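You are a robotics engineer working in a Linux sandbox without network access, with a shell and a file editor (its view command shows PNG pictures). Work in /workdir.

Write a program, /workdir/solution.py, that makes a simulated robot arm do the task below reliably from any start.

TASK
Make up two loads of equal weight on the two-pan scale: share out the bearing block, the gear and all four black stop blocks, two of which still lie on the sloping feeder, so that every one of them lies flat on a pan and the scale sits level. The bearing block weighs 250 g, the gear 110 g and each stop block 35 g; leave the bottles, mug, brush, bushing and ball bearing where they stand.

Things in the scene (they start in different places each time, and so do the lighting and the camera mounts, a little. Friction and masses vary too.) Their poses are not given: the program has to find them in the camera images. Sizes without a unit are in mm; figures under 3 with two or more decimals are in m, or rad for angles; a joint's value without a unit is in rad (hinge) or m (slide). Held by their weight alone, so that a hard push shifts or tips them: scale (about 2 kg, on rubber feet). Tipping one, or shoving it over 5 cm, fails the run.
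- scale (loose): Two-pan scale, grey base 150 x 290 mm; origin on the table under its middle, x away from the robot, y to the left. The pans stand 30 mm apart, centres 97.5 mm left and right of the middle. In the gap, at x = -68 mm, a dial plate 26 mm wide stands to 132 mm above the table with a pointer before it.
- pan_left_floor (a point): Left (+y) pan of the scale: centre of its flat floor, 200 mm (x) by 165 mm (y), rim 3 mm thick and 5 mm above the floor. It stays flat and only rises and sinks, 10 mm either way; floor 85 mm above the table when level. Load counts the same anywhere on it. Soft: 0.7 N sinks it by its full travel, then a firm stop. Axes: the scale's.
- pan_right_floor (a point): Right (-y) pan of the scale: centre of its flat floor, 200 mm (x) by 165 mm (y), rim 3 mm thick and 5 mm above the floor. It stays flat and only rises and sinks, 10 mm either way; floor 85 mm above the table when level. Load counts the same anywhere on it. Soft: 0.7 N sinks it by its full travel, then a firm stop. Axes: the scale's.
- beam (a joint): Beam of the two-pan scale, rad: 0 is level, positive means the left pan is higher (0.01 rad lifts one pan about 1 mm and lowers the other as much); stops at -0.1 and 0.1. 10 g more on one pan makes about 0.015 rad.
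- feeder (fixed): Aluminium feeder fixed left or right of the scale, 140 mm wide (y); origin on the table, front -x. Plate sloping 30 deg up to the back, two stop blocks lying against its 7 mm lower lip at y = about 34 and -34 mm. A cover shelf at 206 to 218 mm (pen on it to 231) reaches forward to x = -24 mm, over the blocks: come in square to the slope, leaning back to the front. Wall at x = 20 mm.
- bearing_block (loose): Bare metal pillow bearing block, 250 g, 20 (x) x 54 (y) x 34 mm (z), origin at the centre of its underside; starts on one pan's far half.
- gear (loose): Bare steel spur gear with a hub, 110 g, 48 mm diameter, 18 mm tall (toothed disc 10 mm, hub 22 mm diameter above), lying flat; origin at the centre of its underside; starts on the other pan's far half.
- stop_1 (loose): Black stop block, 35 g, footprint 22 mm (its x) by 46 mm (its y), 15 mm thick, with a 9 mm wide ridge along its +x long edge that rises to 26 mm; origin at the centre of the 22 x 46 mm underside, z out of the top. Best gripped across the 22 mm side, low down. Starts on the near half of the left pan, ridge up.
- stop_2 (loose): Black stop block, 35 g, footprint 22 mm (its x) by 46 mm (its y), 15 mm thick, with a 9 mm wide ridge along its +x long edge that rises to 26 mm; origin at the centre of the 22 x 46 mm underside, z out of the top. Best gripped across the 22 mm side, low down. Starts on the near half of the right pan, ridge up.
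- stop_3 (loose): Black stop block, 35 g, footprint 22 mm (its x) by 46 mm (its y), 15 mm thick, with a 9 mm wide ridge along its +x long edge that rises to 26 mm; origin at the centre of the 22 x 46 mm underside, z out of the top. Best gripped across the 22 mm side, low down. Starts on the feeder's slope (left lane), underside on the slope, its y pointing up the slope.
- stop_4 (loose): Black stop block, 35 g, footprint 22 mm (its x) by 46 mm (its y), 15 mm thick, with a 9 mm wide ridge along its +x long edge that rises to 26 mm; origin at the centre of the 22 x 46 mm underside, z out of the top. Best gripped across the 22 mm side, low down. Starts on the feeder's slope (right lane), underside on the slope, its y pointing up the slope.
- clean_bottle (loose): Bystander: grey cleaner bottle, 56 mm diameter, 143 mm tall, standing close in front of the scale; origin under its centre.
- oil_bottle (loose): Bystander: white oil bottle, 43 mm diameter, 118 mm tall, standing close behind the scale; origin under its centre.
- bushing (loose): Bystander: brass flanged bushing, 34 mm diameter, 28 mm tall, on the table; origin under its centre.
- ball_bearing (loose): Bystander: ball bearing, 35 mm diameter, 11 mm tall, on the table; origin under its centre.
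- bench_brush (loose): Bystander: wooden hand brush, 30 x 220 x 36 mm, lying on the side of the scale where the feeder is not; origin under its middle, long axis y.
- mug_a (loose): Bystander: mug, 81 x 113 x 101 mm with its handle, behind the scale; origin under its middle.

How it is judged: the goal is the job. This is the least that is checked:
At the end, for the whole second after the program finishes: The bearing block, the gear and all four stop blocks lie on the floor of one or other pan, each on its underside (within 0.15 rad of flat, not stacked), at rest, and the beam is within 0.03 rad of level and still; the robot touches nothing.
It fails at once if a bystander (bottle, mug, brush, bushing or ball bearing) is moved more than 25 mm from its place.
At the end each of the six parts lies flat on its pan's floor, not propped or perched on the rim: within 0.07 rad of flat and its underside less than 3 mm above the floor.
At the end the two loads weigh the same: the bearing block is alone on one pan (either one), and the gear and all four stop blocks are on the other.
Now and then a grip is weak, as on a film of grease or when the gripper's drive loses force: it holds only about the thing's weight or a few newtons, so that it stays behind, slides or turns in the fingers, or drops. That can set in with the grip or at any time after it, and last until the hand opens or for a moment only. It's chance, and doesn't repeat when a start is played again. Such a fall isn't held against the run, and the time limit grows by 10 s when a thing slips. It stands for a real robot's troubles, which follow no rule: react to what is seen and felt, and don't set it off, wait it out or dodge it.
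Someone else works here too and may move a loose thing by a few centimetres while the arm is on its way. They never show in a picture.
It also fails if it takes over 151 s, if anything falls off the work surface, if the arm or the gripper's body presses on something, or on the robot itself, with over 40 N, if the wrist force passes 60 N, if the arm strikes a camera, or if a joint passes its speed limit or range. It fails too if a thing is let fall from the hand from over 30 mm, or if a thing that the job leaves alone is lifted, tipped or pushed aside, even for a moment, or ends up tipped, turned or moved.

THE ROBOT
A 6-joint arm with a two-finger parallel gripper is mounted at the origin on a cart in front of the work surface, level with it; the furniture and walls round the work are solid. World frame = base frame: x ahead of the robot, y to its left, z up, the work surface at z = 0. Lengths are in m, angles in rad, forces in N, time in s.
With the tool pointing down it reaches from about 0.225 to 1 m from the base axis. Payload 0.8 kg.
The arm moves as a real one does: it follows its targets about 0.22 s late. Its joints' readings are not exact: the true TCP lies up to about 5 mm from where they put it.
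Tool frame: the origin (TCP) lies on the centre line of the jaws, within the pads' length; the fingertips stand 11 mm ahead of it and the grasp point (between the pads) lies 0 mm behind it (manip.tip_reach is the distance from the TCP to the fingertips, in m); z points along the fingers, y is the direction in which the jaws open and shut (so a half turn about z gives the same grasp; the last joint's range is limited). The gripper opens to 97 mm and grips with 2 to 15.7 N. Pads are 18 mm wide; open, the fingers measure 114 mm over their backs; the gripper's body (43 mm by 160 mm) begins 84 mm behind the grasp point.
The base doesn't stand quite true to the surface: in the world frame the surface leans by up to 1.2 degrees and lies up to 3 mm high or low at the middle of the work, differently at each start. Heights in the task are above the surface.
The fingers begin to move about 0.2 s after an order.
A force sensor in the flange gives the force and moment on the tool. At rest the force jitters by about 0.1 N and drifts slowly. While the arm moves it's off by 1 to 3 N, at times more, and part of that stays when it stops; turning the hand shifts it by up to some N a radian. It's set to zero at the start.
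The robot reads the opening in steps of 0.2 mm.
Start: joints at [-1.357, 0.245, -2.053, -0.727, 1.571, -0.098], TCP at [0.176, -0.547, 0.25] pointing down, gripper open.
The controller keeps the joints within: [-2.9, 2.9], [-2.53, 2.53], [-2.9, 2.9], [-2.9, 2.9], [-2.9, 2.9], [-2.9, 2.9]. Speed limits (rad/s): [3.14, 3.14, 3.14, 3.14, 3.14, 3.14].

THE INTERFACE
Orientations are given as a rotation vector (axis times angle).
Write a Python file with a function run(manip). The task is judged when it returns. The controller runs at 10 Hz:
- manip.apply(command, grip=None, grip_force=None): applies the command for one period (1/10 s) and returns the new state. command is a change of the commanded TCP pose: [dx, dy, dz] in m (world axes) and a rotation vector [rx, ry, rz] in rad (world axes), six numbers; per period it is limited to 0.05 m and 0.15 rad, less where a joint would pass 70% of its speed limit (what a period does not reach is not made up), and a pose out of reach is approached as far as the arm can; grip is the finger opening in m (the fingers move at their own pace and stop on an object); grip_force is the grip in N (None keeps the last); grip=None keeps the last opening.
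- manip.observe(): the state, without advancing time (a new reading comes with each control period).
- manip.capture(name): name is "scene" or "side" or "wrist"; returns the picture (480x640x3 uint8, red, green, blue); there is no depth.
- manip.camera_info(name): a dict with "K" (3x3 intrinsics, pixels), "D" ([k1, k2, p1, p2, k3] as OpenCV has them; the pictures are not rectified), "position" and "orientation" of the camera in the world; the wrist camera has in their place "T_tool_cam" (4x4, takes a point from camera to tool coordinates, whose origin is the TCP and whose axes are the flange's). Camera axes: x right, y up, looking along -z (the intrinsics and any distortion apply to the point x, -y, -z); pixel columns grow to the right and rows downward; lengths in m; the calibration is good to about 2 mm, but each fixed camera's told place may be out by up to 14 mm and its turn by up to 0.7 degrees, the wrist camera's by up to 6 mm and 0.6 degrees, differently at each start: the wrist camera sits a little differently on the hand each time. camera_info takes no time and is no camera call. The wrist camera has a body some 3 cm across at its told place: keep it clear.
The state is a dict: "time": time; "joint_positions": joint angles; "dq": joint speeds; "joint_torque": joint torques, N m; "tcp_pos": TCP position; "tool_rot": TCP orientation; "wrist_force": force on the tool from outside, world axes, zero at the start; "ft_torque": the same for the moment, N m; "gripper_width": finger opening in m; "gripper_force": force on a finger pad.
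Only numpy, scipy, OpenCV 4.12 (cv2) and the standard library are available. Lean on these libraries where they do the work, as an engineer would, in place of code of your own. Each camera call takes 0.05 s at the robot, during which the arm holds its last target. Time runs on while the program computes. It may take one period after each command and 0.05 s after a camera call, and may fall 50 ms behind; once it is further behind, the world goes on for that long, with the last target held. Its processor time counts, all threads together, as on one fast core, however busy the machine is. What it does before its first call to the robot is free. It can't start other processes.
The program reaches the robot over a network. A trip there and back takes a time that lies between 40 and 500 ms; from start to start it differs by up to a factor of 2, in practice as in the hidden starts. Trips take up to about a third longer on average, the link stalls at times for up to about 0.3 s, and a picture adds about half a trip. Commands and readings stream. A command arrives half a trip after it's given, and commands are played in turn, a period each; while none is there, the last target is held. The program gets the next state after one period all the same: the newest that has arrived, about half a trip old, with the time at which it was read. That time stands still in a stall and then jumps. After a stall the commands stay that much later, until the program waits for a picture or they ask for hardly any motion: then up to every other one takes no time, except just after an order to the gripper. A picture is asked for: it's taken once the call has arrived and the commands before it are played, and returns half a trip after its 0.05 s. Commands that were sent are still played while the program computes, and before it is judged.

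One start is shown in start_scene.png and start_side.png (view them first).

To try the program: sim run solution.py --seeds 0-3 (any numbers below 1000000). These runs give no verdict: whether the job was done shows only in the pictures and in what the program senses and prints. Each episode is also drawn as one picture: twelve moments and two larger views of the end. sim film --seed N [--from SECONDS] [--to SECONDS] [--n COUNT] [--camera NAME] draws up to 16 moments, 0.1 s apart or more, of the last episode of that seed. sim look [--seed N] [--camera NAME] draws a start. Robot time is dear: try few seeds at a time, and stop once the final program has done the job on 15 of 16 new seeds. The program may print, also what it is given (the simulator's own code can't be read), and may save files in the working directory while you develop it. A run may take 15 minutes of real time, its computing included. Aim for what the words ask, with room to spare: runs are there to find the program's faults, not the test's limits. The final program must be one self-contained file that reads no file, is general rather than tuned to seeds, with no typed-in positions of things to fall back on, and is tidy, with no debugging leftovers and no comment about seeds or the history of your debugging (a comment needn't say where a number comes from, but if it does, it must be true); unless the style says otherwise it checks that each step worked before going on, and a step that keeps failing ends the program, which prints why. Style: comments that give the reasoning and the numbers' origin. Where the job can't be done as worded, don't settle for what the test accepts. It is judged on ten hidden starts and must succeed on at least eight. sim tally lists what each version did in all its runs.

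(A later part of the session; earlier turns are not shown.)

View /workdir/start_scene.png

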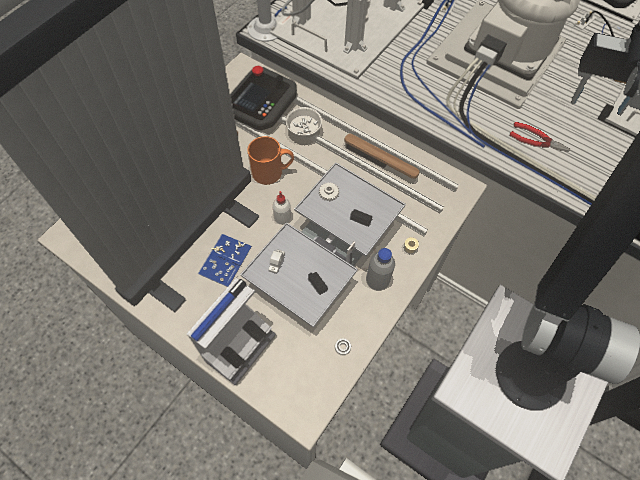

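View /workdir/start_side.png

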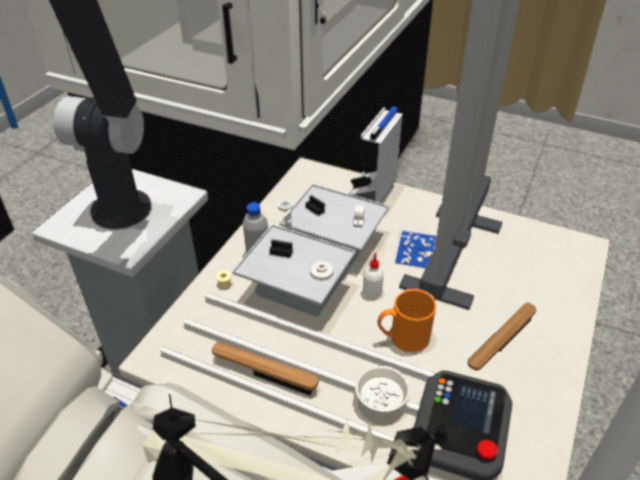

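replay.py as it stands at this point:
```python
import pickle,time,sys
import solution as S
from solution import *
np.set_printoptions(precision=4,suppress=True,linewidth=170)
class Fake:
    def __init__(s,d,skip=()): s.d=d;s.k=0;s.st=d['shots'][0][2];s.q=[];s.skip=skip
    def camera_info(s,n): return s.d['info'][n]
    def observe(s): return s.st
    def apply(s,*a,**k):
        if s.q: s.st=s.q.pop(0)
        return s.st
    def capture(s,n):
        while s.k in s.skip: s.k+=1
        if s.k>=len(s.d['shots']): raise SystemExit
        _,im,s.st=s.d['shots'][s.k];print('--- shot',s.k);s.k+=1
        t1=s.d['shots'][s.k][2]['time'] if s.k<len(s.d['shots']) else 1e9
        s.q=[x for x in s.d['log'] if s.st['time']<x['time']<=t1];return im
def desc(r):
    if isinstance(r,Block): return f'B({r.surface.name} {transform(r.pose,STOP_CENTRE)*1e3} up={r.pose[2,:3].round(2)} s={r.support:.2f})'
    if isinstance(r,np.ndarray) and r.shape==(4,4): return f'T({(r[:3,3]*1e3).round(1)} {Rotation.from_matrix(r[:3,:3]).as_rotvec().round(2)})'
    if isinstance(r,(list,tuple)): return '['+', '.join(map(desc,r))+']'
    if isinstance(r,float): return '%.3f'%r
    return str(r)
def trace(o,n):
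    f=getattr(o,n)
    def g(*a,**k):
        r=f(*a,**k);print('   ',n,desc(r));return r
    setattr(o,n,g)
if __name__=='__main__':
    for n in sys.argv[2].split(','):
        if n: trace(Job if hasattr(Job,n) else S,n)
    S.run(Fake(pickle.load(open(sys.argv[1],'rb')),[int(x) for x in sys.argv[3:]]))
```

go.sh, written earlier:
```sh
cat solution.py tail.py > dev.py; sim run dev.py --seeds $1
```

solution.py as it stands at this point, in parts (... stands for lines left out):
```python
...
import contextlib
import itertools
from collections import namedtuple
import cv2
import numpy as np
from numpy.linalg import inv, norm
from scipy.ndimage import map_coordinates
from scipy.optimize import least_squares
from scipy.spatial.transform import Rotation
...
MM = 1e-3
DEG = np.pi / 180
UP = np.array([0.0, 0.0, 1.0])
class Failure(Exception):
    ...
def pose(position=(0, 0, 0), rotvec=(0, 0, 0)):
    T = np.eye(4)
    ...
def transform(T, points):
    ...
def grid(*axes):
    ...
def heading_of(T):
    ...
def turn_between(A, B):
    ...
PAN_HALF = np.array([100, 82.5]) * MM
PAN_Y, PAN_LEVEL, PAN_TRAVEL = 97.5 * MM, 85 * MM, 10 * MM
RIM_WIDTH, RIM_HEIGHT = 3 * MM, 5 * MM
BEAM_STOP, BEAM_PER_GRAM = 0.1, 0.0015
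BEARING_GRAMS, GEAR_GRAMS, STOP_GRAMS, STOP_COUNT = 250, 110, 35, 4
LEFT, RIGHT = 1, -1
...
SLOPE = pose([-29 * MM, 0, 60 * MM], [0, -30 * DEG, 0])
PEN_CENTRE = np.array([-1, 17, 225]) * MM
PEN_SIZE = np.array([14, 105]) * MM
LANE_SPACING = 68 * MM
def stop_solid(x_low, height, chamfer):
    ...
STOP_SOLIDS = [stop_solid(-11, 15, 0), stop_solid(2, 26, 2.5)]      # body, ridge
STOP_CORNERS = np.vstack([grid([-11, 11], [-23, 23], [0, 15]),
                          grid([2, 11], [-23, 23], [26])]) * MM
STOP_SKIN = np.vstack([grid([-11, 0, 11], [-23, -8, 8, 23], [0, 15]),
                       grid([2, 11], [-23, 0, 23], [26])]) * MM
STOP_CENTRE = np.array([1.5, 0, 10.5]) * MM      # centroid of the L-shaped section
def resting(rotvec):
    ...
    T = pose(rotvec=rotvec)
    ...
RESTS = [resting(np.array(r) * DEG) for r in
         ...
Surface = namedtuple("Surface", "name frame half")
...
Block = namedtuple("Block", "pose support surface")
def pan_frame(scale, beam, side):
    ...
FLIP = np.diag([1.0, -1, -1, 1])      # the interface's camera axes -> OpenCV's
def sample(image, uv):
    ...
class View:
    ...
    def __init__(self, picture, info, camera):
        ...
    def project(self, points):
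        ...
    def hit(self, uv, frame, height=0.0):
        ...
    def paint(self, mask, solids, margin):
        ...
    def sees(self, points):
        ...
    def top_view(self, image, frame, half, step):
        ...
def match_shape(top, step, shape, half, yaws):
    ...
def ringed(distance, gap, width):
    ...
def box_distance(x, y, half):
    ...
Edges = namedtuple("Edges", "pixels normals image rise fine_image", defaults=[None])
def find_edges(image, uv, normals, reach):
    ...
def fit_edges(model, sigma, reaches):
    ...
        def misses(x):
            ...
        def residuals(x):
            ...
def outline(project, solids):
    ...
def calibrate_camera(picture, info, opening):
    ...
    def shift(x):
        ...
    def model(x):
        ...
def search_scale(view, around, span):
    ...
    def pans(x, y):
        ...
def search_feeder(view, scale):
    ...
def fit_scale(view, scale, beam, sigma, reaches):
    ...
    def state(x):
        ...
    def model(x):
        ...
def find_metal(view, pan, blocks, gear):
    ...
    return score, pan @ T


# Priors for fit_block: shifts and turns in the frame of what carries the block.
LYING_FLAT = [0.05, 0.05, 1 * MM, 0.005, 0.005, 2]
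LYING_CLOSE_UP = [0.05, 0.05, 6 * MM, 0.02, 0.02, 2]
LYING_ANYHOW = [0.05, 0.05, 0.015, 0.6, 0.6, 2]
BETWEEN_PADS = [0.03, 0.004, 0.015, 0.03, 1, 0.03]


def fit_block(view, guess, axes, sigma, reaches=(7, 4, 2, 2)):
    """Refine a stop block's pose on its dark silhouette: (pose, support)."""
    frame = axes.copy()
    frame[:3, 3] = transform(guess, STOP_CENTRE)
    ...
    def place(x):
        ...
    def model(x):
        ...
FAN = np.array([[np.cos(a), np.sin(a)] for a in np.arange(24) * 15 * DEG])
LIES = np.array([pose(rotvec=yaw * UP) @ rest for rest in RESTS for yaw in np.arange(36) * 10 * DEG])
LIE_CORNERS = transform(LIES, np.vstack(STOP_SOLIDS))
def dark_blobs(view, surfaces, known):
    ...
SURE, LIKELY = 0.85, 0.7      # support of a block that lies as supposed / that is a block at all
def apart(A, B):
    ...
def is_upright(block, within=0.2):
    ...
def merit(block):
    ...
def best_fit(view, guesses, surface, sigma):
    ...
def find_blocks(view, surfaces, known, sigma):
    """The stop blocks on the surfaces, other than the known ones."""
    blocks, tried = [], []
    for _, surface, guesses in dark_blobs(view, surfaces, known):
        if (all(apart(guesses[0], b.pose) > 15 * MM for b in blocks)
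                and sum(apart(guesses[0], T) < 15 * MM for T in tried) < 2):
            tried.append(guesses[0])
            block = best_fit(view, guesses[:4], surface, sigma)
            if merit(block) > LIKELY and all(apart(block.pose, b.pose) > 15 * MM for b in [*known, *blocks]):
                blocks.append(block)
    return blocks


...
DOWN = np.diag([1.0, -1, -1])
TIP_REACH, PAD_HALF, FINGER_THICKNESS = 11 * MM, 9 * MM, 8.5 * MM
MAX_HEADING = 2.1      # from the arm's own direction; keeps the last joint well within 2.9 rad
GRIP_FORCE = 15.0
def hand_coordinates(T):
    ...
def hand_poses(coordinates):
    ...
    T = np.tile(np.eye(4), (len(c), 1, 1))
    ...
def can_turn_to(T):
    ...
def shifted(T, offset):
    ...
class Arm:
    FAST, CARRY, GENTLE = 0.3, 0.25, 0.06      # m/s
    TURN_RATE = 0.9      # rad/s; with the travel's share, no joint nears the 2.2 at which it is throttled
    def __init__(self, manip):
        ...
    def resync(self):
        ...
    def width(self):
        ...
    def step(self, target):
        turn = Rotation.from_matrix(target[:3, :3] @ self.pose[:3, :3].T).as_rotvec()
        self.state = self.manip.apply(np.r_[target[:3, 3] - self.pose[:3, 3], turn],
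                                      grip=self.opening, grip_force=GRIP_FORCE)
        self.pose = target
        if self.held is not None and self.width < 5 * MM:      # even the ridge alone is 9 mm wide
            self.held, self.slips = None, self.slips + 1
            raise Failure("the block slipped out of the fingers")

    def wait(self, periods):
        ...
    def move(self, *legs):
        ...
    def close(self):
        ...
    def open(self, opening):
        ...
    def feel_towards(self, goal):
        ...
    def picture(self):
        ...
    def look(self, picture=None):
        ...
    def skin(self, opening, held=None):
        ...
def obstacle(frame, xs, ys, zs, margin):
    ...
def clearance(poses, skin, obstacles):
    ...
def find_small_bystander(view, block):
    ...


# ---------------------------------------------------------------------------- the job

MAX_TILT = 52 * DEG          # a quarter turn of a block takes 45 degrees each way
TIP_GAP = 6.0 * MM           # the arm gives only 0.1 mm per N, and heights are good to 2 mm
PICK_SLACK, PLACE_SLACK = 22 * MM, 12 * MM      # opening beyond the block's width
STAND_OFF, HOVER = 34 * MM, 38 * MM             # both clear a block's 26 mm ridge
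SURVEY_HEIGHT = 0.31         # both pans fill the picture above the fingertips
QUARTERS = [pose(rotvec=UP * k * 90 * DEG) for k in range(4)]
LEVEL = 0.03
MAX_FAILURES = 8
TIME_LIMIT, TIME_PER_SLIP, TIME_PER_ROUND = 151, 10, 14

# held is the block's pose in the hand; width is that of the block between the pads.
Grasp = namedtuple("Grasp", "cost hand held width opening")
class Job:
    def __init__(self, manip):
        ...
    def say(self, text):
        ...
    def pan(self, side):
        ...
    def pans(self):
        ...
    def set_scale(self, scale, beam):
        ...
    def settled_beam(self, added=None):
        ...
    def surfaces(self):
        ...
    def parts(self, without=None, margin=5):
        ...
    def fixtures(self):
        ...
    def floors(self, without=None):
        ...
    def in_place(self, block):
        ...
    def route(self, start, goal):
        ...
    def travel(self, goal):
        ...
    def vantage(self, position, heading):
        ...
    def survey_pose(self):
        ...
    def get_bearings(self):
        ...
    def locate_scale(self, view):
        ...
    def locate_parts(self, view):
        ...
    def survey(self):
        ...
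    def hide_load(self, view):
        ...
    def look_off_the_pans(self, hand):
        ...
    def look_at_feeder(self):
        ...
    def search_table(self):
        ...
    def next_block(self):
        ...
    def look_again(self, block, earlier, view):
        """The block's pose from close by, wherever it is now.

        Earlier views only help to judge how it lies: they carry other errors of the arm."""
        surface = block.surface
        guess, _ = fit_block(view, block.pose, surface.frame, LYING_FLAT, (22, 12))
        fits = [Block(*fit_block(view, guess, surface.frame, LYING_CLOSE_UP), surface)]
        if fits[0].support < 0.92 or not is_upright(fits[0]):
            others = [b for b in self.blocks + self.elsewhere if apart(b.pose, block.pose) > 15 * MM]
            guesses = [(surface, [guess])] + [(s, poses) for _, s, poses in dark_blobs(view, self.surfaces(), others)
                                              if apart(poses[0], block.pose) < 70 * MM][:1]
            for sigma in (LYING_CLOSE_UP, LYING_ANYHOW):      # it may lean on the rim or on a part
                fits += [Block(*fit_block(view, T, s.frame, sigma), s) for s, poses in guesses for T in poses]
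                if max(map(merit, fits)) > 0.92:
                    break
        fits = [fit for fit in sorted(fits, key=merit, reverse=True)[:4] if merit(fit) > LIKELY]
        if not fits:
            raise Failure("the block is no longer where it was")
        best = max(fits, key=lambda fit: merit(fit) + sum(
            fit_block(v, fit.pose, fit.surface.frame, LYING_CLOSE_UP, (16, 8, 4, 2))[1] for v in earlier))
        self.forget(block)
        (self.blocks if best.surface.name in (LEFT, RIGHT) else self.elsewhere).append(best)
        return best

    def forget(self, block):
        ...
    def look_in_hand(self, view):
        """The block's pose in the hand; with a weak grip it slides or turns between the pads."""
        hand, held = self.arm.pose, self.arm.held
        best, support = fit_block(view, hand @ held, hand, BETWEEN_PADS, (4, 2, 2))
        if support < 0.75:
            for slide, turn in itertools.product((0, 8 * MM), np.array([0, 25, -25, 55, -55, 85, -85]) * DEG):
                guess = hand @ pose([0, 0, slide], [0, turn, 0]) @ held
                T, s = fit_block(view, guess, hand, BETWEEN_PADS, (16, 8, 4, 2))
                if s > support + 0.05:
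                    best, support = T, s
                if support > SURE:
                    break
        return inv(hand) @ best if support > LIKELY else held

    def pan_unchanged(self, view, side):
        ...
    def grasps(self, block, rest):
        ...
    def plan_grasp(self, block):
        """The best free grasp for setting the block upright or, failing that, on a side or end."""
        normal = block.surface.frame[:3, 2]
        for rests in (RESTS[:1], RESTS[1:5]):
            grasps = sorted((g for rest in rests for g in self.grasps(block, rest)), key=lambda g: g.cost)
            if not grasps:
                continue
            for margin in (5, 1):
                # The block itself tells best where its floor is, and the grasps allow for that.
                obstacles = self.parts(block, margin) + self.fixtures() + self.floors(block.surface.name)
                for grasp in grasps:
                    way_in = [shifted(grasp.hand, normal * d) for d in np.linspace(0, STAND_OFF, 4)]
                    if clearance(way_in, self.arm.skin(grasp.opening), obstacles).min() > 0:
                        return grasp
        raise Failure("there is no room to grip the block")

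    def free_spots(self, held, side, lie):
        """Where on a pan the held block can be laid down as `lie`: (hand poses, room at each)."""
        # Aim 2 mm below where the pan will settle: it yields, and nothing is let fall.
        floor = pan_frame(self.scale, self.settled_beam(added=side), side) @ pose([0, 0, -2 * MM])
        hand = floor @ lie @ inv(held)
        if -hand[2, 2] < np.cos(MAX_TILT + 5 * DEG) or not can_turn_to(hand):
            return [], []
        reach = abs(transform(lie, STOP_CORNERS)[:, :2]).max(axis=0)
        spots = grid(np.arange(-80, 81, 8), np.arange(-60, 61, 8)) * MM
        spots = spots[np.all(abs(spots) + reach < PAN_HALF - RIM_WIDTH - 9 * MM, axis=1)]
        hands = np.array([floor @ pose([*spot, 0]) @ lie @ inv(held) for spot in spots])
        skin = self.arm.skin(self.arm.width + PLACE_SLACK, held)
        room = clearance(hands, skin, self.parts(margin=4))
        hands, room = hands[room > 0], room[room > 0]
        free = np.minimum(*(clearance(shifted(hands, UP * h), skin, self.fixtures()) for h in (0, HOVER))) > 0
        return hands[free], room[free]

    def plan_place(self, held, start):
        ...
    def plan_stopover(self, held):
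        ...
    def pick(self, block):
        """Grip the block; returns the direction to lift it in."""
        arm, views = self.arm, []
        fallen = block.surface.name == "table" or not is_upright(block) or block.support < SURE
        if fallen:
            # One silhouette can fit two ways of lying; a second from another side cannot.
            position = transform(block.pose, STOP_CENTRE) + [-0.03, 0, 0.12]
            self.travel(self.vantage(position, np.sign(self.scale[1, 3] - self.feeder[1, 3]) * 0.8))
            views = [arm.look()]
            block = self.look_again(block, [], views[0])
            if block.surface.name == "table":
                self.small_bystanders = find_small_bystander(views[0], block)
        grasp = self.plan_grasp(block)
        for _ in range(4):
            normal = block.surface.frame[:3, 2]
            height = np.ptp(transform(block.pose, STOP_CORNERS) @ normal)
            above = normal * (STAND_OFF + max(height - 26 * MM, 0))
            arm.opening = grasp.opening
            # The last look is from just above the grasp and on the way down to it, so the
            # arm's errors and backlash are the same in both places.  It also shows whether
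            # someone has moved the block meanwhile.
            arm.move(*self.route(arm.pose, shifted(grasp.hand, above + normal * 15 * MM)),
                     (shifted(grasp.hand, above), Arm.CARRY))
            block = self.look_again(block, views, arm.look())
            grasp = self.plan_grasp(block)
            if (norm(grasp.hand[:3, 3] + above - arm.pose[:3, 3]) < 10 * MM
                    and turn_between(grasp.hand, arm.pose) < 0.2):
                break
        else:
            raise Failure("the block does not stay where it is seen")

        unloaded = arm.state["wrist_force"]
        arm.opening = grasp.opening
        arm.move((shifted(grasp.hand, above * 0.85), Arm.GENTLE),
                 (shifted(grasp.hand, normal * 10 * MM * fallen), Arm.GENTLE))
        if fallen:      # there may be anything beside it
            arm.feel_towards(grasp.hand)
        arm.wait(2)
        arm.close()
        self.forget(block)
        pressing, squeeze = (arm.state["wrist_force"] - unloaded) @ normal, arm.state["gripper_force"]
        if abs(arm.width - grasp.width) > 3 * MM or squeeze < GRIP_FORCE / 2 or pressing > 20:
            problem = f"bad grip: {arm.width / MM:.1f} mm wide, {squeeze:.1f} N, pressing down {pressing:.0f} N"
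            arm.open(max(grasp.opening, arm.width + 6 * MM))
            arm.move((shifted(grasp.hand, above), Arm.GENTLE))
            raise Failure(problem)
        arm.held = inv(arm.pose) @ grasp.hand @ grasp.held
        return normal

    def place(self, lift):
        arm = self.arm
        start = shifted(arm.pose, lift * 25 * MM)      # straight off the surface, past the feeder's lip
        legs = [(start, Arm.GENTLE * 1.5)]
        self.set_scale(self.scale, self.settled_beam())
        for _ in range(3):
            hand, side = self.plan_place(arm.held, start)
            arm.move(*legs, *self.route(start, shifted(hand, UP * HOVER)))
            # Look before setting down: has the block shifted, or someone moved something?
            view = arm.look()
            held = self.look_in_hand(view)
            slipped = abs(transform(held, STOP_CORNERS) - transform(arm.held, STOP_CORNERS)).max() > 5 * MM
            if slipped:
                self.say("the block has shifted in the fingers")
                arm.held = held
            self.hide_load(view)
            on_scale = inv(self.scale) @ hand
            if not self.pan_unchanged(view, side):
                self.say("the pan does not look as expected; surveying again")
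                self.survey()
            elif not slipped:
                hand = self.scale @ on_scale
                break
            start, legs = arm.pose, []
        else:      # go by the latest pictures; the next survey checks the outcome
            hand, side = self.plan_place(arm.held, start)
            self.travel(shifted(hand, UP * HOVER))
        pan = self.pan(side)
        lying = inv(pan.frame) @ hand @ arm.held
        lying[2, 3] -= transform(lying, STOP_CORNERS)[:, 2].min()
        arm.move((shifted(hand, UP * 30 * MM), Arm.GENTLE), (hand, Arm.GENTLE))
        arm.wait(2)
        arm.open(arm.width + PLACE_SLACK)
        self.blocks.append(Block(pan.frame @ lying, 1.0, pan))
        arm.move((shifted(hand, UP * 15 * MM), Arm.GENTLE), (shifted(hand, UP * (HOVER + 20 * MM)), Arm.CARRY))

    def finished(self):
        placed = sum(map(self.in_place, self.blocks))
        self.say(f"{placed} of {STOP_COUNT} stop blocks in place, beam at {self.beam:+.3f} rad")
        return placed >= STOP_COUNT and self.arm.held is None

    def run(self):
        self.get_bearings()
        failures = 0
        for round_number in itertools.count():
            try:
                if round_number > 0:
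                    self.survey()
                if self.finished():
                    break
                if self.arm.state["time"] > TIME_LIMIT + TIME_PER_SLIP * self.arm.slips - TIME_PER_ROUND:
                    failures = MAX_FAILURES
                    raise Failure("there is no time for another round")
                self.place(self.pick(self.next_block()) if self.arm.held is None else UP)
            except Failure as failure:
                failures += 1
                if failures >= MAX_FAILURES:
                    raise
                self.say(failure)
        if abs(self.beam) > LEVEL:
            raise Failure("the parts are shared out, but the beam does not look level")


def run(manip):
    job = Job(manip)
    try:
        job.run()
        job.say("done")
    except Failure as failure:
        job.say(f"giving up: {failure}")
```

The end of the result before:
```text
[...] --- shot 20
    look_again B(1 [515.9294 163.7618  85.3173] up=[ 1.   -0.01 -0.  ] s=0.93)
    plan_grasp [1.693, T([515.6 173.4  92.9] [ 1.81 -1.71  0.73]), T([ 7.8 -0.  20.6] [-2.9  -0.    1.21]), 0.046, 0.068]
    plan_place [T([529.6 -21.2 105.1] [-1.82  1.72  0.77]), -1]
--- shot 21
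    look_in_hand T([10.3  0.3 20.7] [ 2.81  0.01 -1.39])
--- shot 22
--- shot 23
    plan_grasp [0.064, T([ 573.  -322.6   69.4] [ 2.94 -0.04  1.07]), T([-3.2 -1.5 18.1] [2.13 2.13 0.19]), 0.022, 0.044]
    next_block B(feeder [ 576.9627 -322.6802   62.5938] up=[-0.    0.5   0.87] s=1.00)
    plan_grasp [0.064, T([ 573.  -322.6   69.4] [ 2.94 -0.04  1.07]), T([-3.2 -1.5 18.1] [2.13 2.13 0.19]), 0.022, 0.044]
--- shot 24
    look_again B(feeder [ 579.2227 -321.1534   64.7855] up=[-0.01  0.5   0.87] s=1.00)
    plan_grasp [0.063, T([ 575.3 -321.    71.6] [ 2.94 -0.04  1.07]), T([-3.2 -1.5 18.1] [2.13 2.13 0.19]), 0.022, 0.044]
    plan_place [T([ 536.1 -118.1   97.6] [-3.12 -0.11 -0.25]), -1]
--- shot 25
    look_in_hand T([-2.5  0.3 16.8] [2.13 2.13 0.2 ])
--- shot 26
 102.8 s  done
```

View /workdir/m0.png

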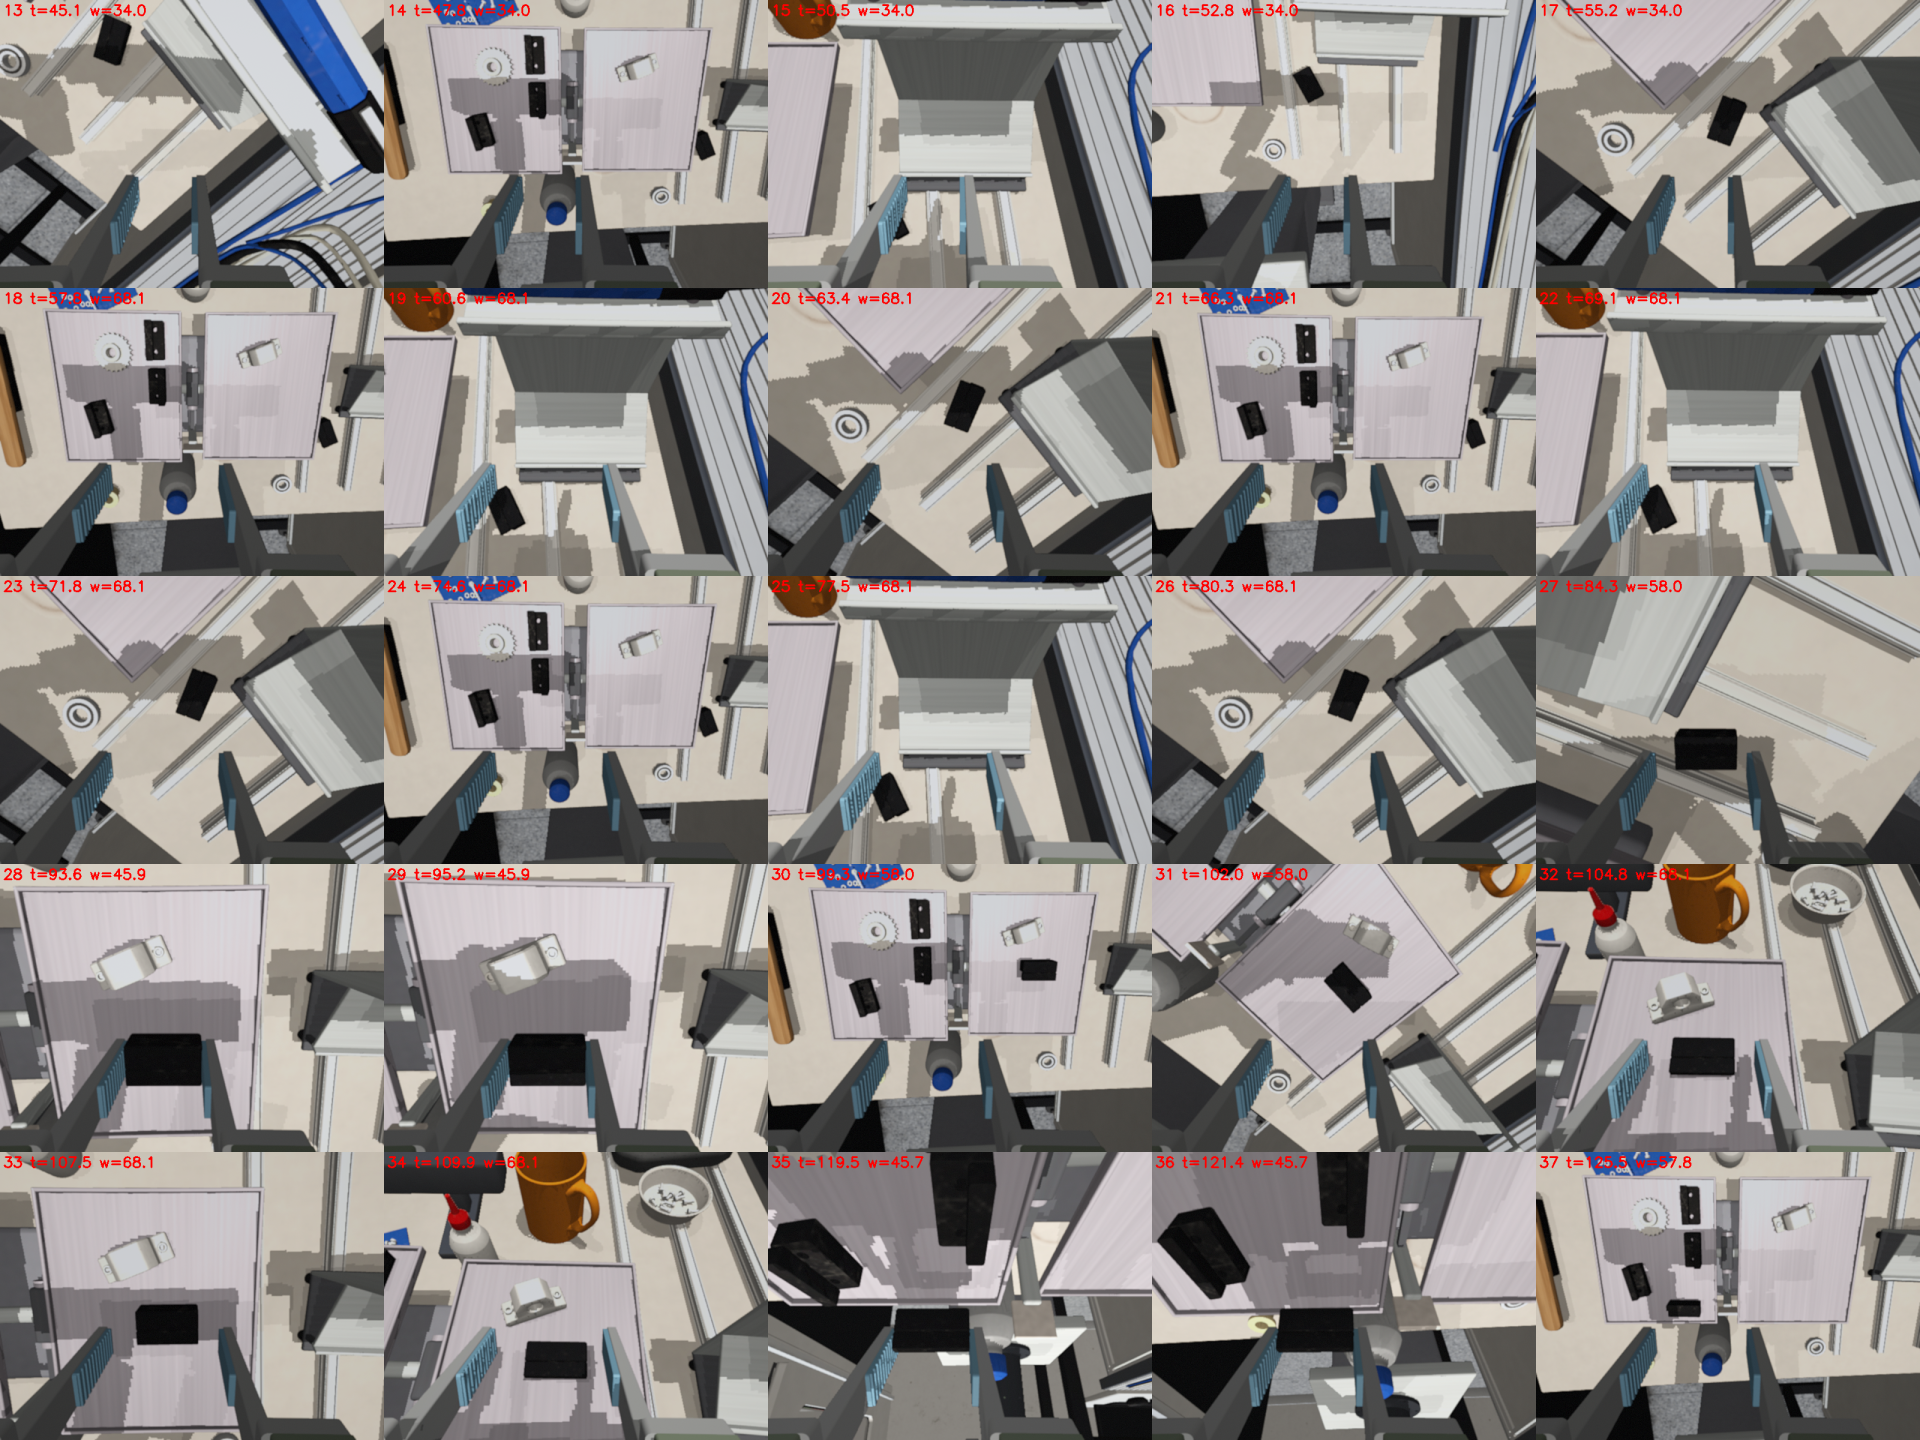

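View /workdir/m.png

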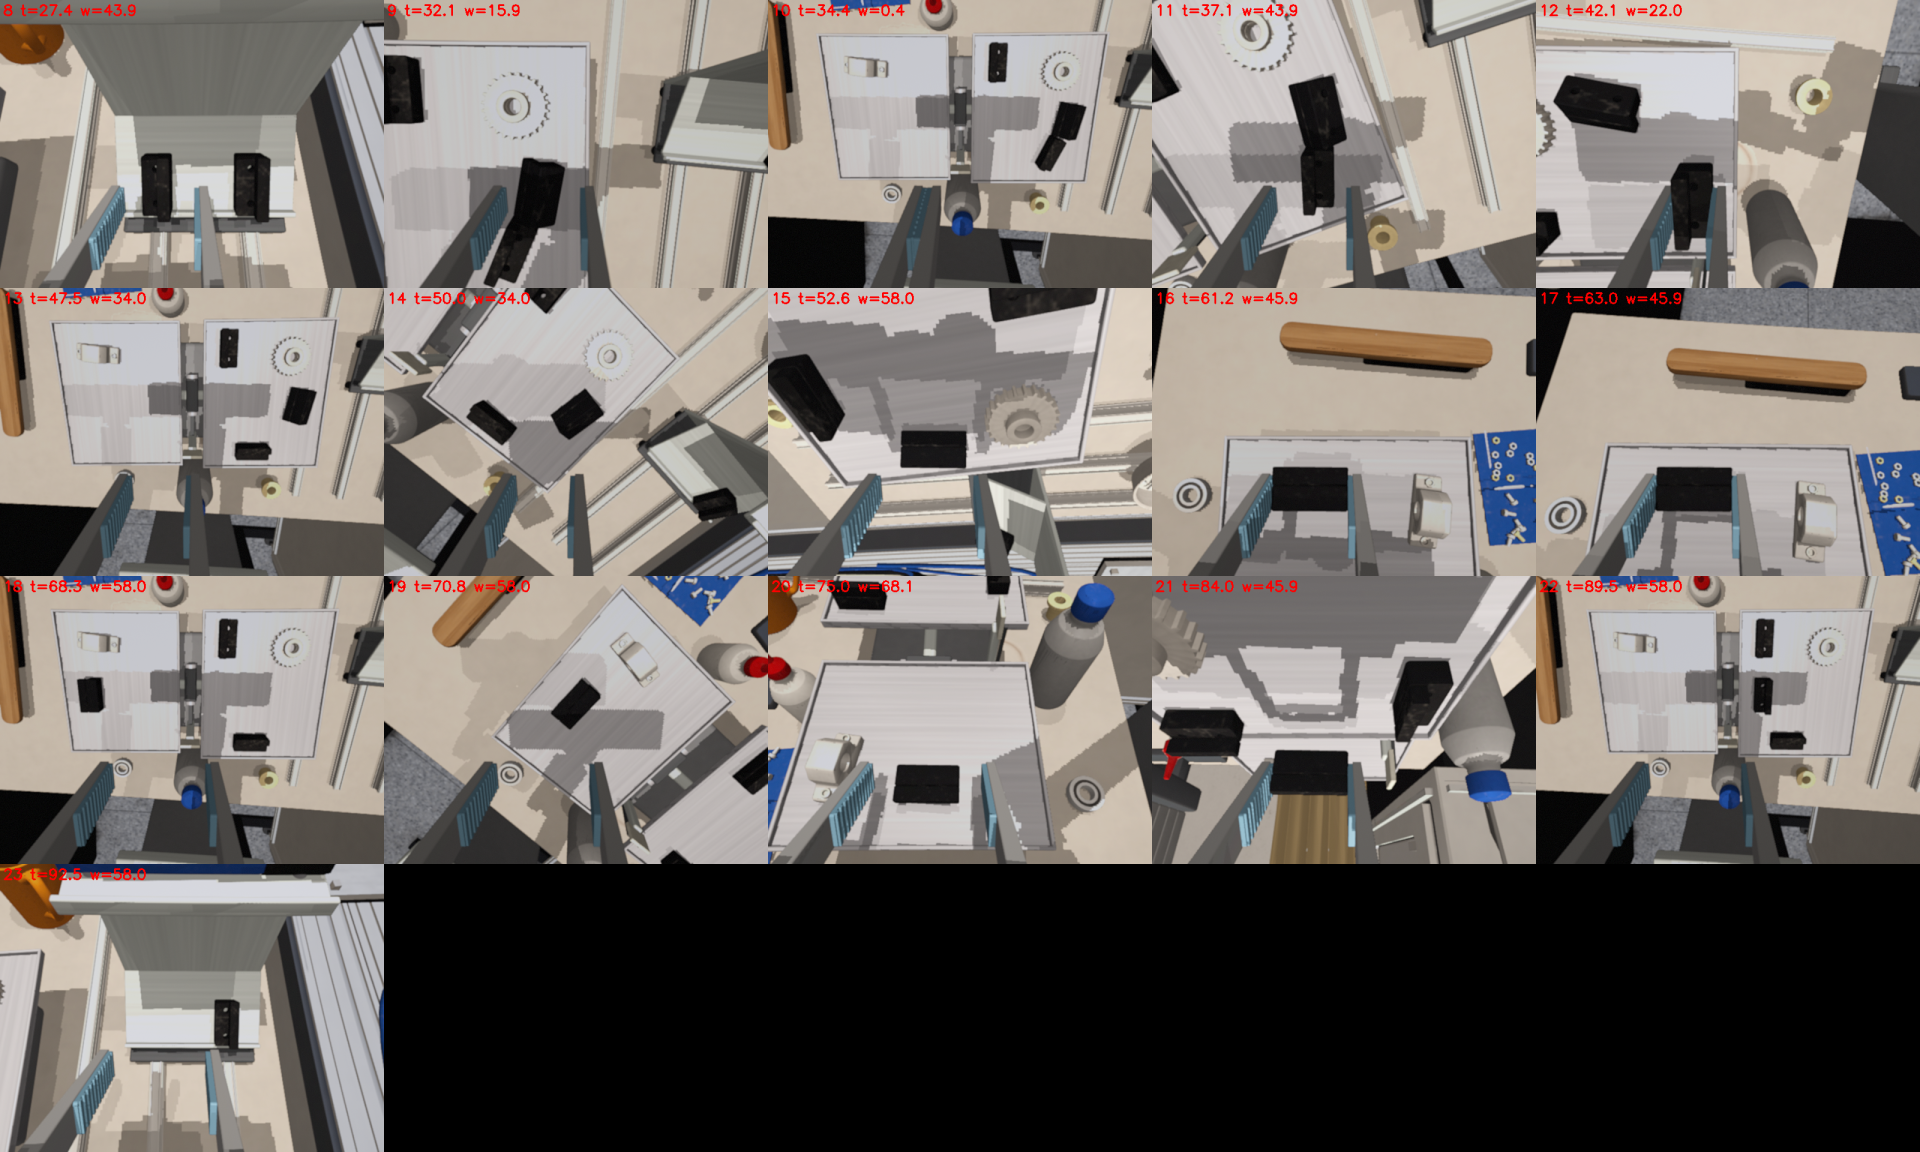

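```bash
cd /workdir; python3 - <<'E'
exec(open('ed.py').read())
rep('''        # Aim 2 mm below where the pan will settle: it yields, and nothing is let fall.
        floor = pan_frame(self.scale, self.settled_beam(added=side), side) @ pose([0, 0, -2 * MM])
''','''        # The gear's pan yields, so aim 2 mm below where it will settle; the other is on its stop.
        aim = -2 * MM if side == self.target else 2 * MM
        floor = pan_frame(self.scale, self.settled_beam(added=side), side) @ pose([0, 0, aim])
''')
rep('''        reach = abs(transform(lie, STOP_CORNERS)[:, :2]).max(axis=0)
        spots = grid(np.arange(-80, 81, 8), np.arange(-60, 61, 8)) * MM
        spots = spots[np.all(abs(spots) + reach < PAN_HALF - RIM_WIDTH - 9 * MM, axis=1)]
''','''        # The block stays 9 mm from the rim, and the opened fingertips 3 mm.
        skin = self.arm.skin(self.arm.width + PLACE_SLACK, held)
        low = transform(lie @ inv(held), skin[:, :3])
        reach = np.maximum(abs(transform(lie, STOP_CORNERS)[:, :2]).max(axis=0) + 9 * MM,
                           abs(low[low[:, 2] < 12 * MM, :2]).max(axis=0) + 3 * MM)
        spots = grid(np.arange(-80, 81, 8), np.arange(-56, 57, 7)) * MM
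        spots = spots[np.all(abs(spots) + reach < PAN_HALF - RIM_WIDTH, axis=1)]
''')
rep('''        skin = self.arm.skin(self.arm.width + PLACE_SLACK, held)
        room =''','''        room =''')
between("        best, support = fit_block(view, hand @ held","        return inv(hand) @ best",'''        # A silhouette can fit several poses, so a change must fit clearly better than none.
        best, support = fit_block(view, hand @ held, hand, AS_GRIPPED, (6, 3, 2))
        for slide, turn in itertools.product((0, 8 * MM), np.array([0, 25, -25, 55, -55, 85, -85]) * DEG):
            if support > SURE:
                break
            guess = hand @ pose([0, 0, slide], [0, turn, 0]) @ held
            T, s = fit_block(view, guess, hand, BETWEEN_PADS, (16, 8, 4, 2))
            if s > support + 0.1:
                best, support = T, s
''')
rep("BETWEEN_PADS =","AS_GRIPPED = [0.01, 0.004, 0.001, 0.01, 0.01, 0.03]\nBETWEEN_PADS =")
rep("if merit(block) > LIKELY and all(","if min(merit(block), block.support) > LIKELY and all(")
rep("                if max(map(merit, fits)) > 0.92:","                if max(map(merit, fits)) > SURE:")
rep("np.linspace(0, STAND_OFF, 4)","np.linspace(0, STAND_OFF + RUN_UP, 5)")
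rep("above + normal * 15 * MM","above + normal * RUN_UP")
rep("STAND_OFF, HOVER = 34 * MM, 38 * MM             # both clear a block's 26 mm ridge\n",
"""STAND_OFF, HOVER = 34 * MM, 38 * MM             # above a pick and a set-down: both clear the 26 mm ridge
RUN_UP = 15 * MM             # enough travel to take up the joints' backlash
# The last look before setting down is from this high.  A block that drops before it cannot be
# crushed, as the fingertips are still above its ridge; one that drops later stays between them.
LAST_LOOK = 20 * MM
""")
rep("arm.move(*legs, *self.route(start, shifted(hand, UP * HOVER)))\n","arm.move(*legs, *self.route(start, shifted(hand, UP * HOVER)),\n                     (shifted(hand, UP * LAST_LOOK), Arm.GENTLE))\n")
rep("arm.move((shifted(hand, UP * 30 * MM), Arm.GENTLE), (hand, Arm.GENTLE))","arm.move((shifted(hand, UP * LAST_LOOK * 0.8), Arm.GENTLE), (hand, Arm.GENTLE))")
rep("            self.held, self.slips = None, self.slips + 1\n","            self.held, self.slips = None, self.slips + 1\n            self.move((shifted(self.pose, UP * 30 * MM), self.CARRY))      # off whatever lies below\n")
between("    def finished(self):","def run(manip)",'''    def finished(self):
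        """Is everything in place?  If so, a second survey must show the beam level and still."""
        placed = sum(map(self.in_place, self.blocks))
        self.say(f"{placed} of {STOP_COUNT} stop blocks in place, beam at {self.beam:+.3f} rad")
        if placed < STOP_COUNT or self.arm.held is not None:
            return False
        before = self.beam
        self.survey()
        if abs(self.beam) > LEVEL or abs(self.beam - before) > LEVEL / 3:
            raise Failure(f"the beam is not level and still: {self.beam:+.3f} rad")
        return sum(map(self.in_place, self.blocks)) >= STOP_COUNT

    def run(self):
        self.get_bearings()
        rounds = failures = 0
        while failures < MAX_FAILURES:
            try:
                rounds += 1
                if rounds > 1:
                    self.survey()
                if self.finished():
                    return
                if self.arm.state["time"] > TIME_LIMIT + TIME_PER_SLIP * self.arm.slips - TIME_PER_ROUND:
                    break
                self.place(self.pick(self.next_block()) if self.arm.held is None else UP)
            except Failure as failure:
                failures += 1
                self.say(failure)
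        raise Failure("too many steps failed" if failures == MAX_FAILURES else "no time for another round")


''')
save()
E
for f in r233706 r220371 r204723; do python3 replay.py d/$f.pkl look_in_hand 2>&1| grep -v "^---" | cut -c1-170 ; done | grep -v "in place"; sh go.sh 9-14
```

```text
   4.3 s  the gear is on the left pan
    look_in_hand T([ 0.5 -0.2 16.4] [-2.21  2.22 -0.02])
  23.9 s  the block slipped out of the fingers
    look_in_hand T([-3.   0.1 17.7] [2.14 2.13 0.19])
  50.5 s  the block is no longer where it was
  52.8 s  the scale's pans were not found
  55.2 s  the scale's pans were not found
  63.4 s  there is no room to grip the block
  71.8 s  there is no room to grip the block
    look_in_hand T([11.2  0.   3.6] [-2.13  0.    2.3 ])
  93.6 s  the block has shifted in the fingers
    look_in_hand T([11.3  0.2  3.4] [-2.13  0.    2.3 ])
 106.9 s  bad grip: 68.1 mm wide, 0.0 N, pressing down 4 N
 107.5 s  the scale's pans were not found
 107.5 s  giving up: too many steps failed
   4.2 s  the gear is on the right pan
  10.8 s  the block slipped out of the fingers
    look_in_hand T([ 1.5  0.4 14.5] [ 2.23 -2.21  0.02])
    look_in_hand T([-3.2 -1.5 18.1] [2.13 2.13 0.19])
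  32.8 s  the block slipped out of the fingers
    look_in_hand T([-0.2  0.  16.5] [-2.22  2.21 -0.02])
    look_in_hand T([-12.7  -0.2   6.8] [-0.    1.13  0.01])
  63.0 s  the gear or the bearing block is not on its pan
    look_in_hand T([ 8.7  0.2 21.1] [ 2.89  0.02 -1.21])
    look_in_hand T([-2.9  0.3 17.7] [2.13 2.13 0.19])
   4.2 s  the gear is on the left pan
   7.5 s  bad grip: 43.9 mm wide, 0.0 N, pressing down -0 N
   8.5 s  the scale's pans were not found
  13.8 s  the gear or the bearing block is not on its pan
  15.5 s  the gear or the bearing block is not on its pan
  25.7 s  the block is no longer where it was
  28.3 s  the scale's pans were not found
  30.2 s  the gear or the bearing block is not on its pan
  35.6 s  the gear or the bearing block is not on its pan
  35.6 s  giving up: too many steps failed
seed 9: ran (47.18 s, 2.92 s of it while the program computed)
  peaks (forces smoothed over 0.04 s; joint_speed as a share of its limit): {'wrist_N': 3.37, 'joint_speed': 0.44}
  printed:
       4.5 s  the gear is on the right pan
       4.5 s  1 of 4 stop blocks in place, beam at -0.097 rad
      15.8 s  2 of 4 stop blocks in place, beam at -0.099 rad
      29.4 s  3 of 4 stop blocks in place, beam at -0.058 rad
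      43.6 s  4 of 4 stop blocks in place, beam at -0.007 rad
      45.3 s  done
    d/r229546.pkl
seed 10: ran (51.46 s, 2.77 s of it while the program computed)
  peaks (forces smoothed over 0.04 s; joint_speed as a share of its limit): {'wrist_N': 4.09, 'joint_speed': 0.49}
  printed:
       4.6 s  the gear is on the right pan
       4.6 s  1 of 4 stop blocks in place, beam at -0.092 rad
      17.0 s  2 of 4 stop blocks in place, beam at -0.091 rad
      32.2 s  3 of 4 stop blocks in place, beam at -0.046 rad
      47.7 s  4 of 4 stop blocks in place, beam at +0.006 rad
      49.5 s  done
    d/r224875.pkl
seed 11: ran (49.38 s, 2.8 s of it while the program computed)
  peaks (forces smoothed over 0.04 s; joint_speed as a share of its limit): {'wrist_N': 4.4, 'joint_speed': 0.5}
  printed:
       4.7 s  the gear is on the right pan
       4.7 s  1 of 4 stop blocks in place, beam at -0.098 rad
      16.2 s  2 of 4 stop blocks in place, beam at -0.097 rad
      30.4 s  3 of 4 stop blocks in place, beam at -0.059 rad
      45.8 s  4 of 4 stop blocks in place, beam at -0.007 rad
      47.5 s  done
    d/r199431.pkl
seed 12: ran (50.32 s, 3.19 s of it while the program computed)
  peaks (forces smoothed over 0.04 s; joint_speed as a share of its limit): {'wrist_N': 4.53, 'joint_speed': 0.42}
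  printed:
       4.5 s  the gear is on the right pan
       4.5 s  1 of 4 stop blocks in place, beam at -0.098 rad
      16.0 s  2 of 4 stop blocks in place, beam at -0.100 rad
      30.9 s  3 of 4 stop blocks in place, beam at -0.055 rad
      46.5 s  4 of 4 stop blocks in place, beam at -0.005 rad
      48.3 s  done
    d/r222293.pkl
seed 13: ran (47.9 s, 3.09 s of it while the program computed)
  peaks (forces smoothed over 0.04 s; joint_speed as a share of its limit): {'wrist_N': 3.97, 'joint_speed': 0.46}
  printed:
       4.1 s  the gear is on the left pan
       4.1 s  1 of 4 stop blocks in place, beam at +0.097 rad
      14.7 s  2 of 4 stop blocks in place, beam at +0.096 rad
      29.3 s  3 of 4 stop blocks in place, beam at +0.046 rad
      44.6 s  4 of 4 stop blocks in place, beam at -0.005 rad
      46.1 s  done
    d/r236499.pkl
seed 14: ran (56.61 s, 3.93 s of it while the program computed)
  peaks (forces smoothed over 0.04 s; joint_speed as a share of its limit): {'wrist_N': 3.84, 'joint_speed': 0.43}
  printed:
       4.4 s  the gear is on the left pan
       4.4 s  1 of 4 stop blocks in place, beam at +0.094 rad
       4.4 s  there is no room for the hand
       6.2 s  1 of 4 stop blocks in place, beam at +0.096 rad
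      13.9 s  the pan does not look as expected; surveying again
      23.1 s  2 of 4 stop blocks in place, beam at +0.086 rad
      38.1 s  3 of 4 stop blocks in place, beam at +0.038 rad
      53.0 s  4 of 4 stop blocks in place, beam at -0.012 rad
      54.8 s  done
    d/r215382.pkl
6 run
```

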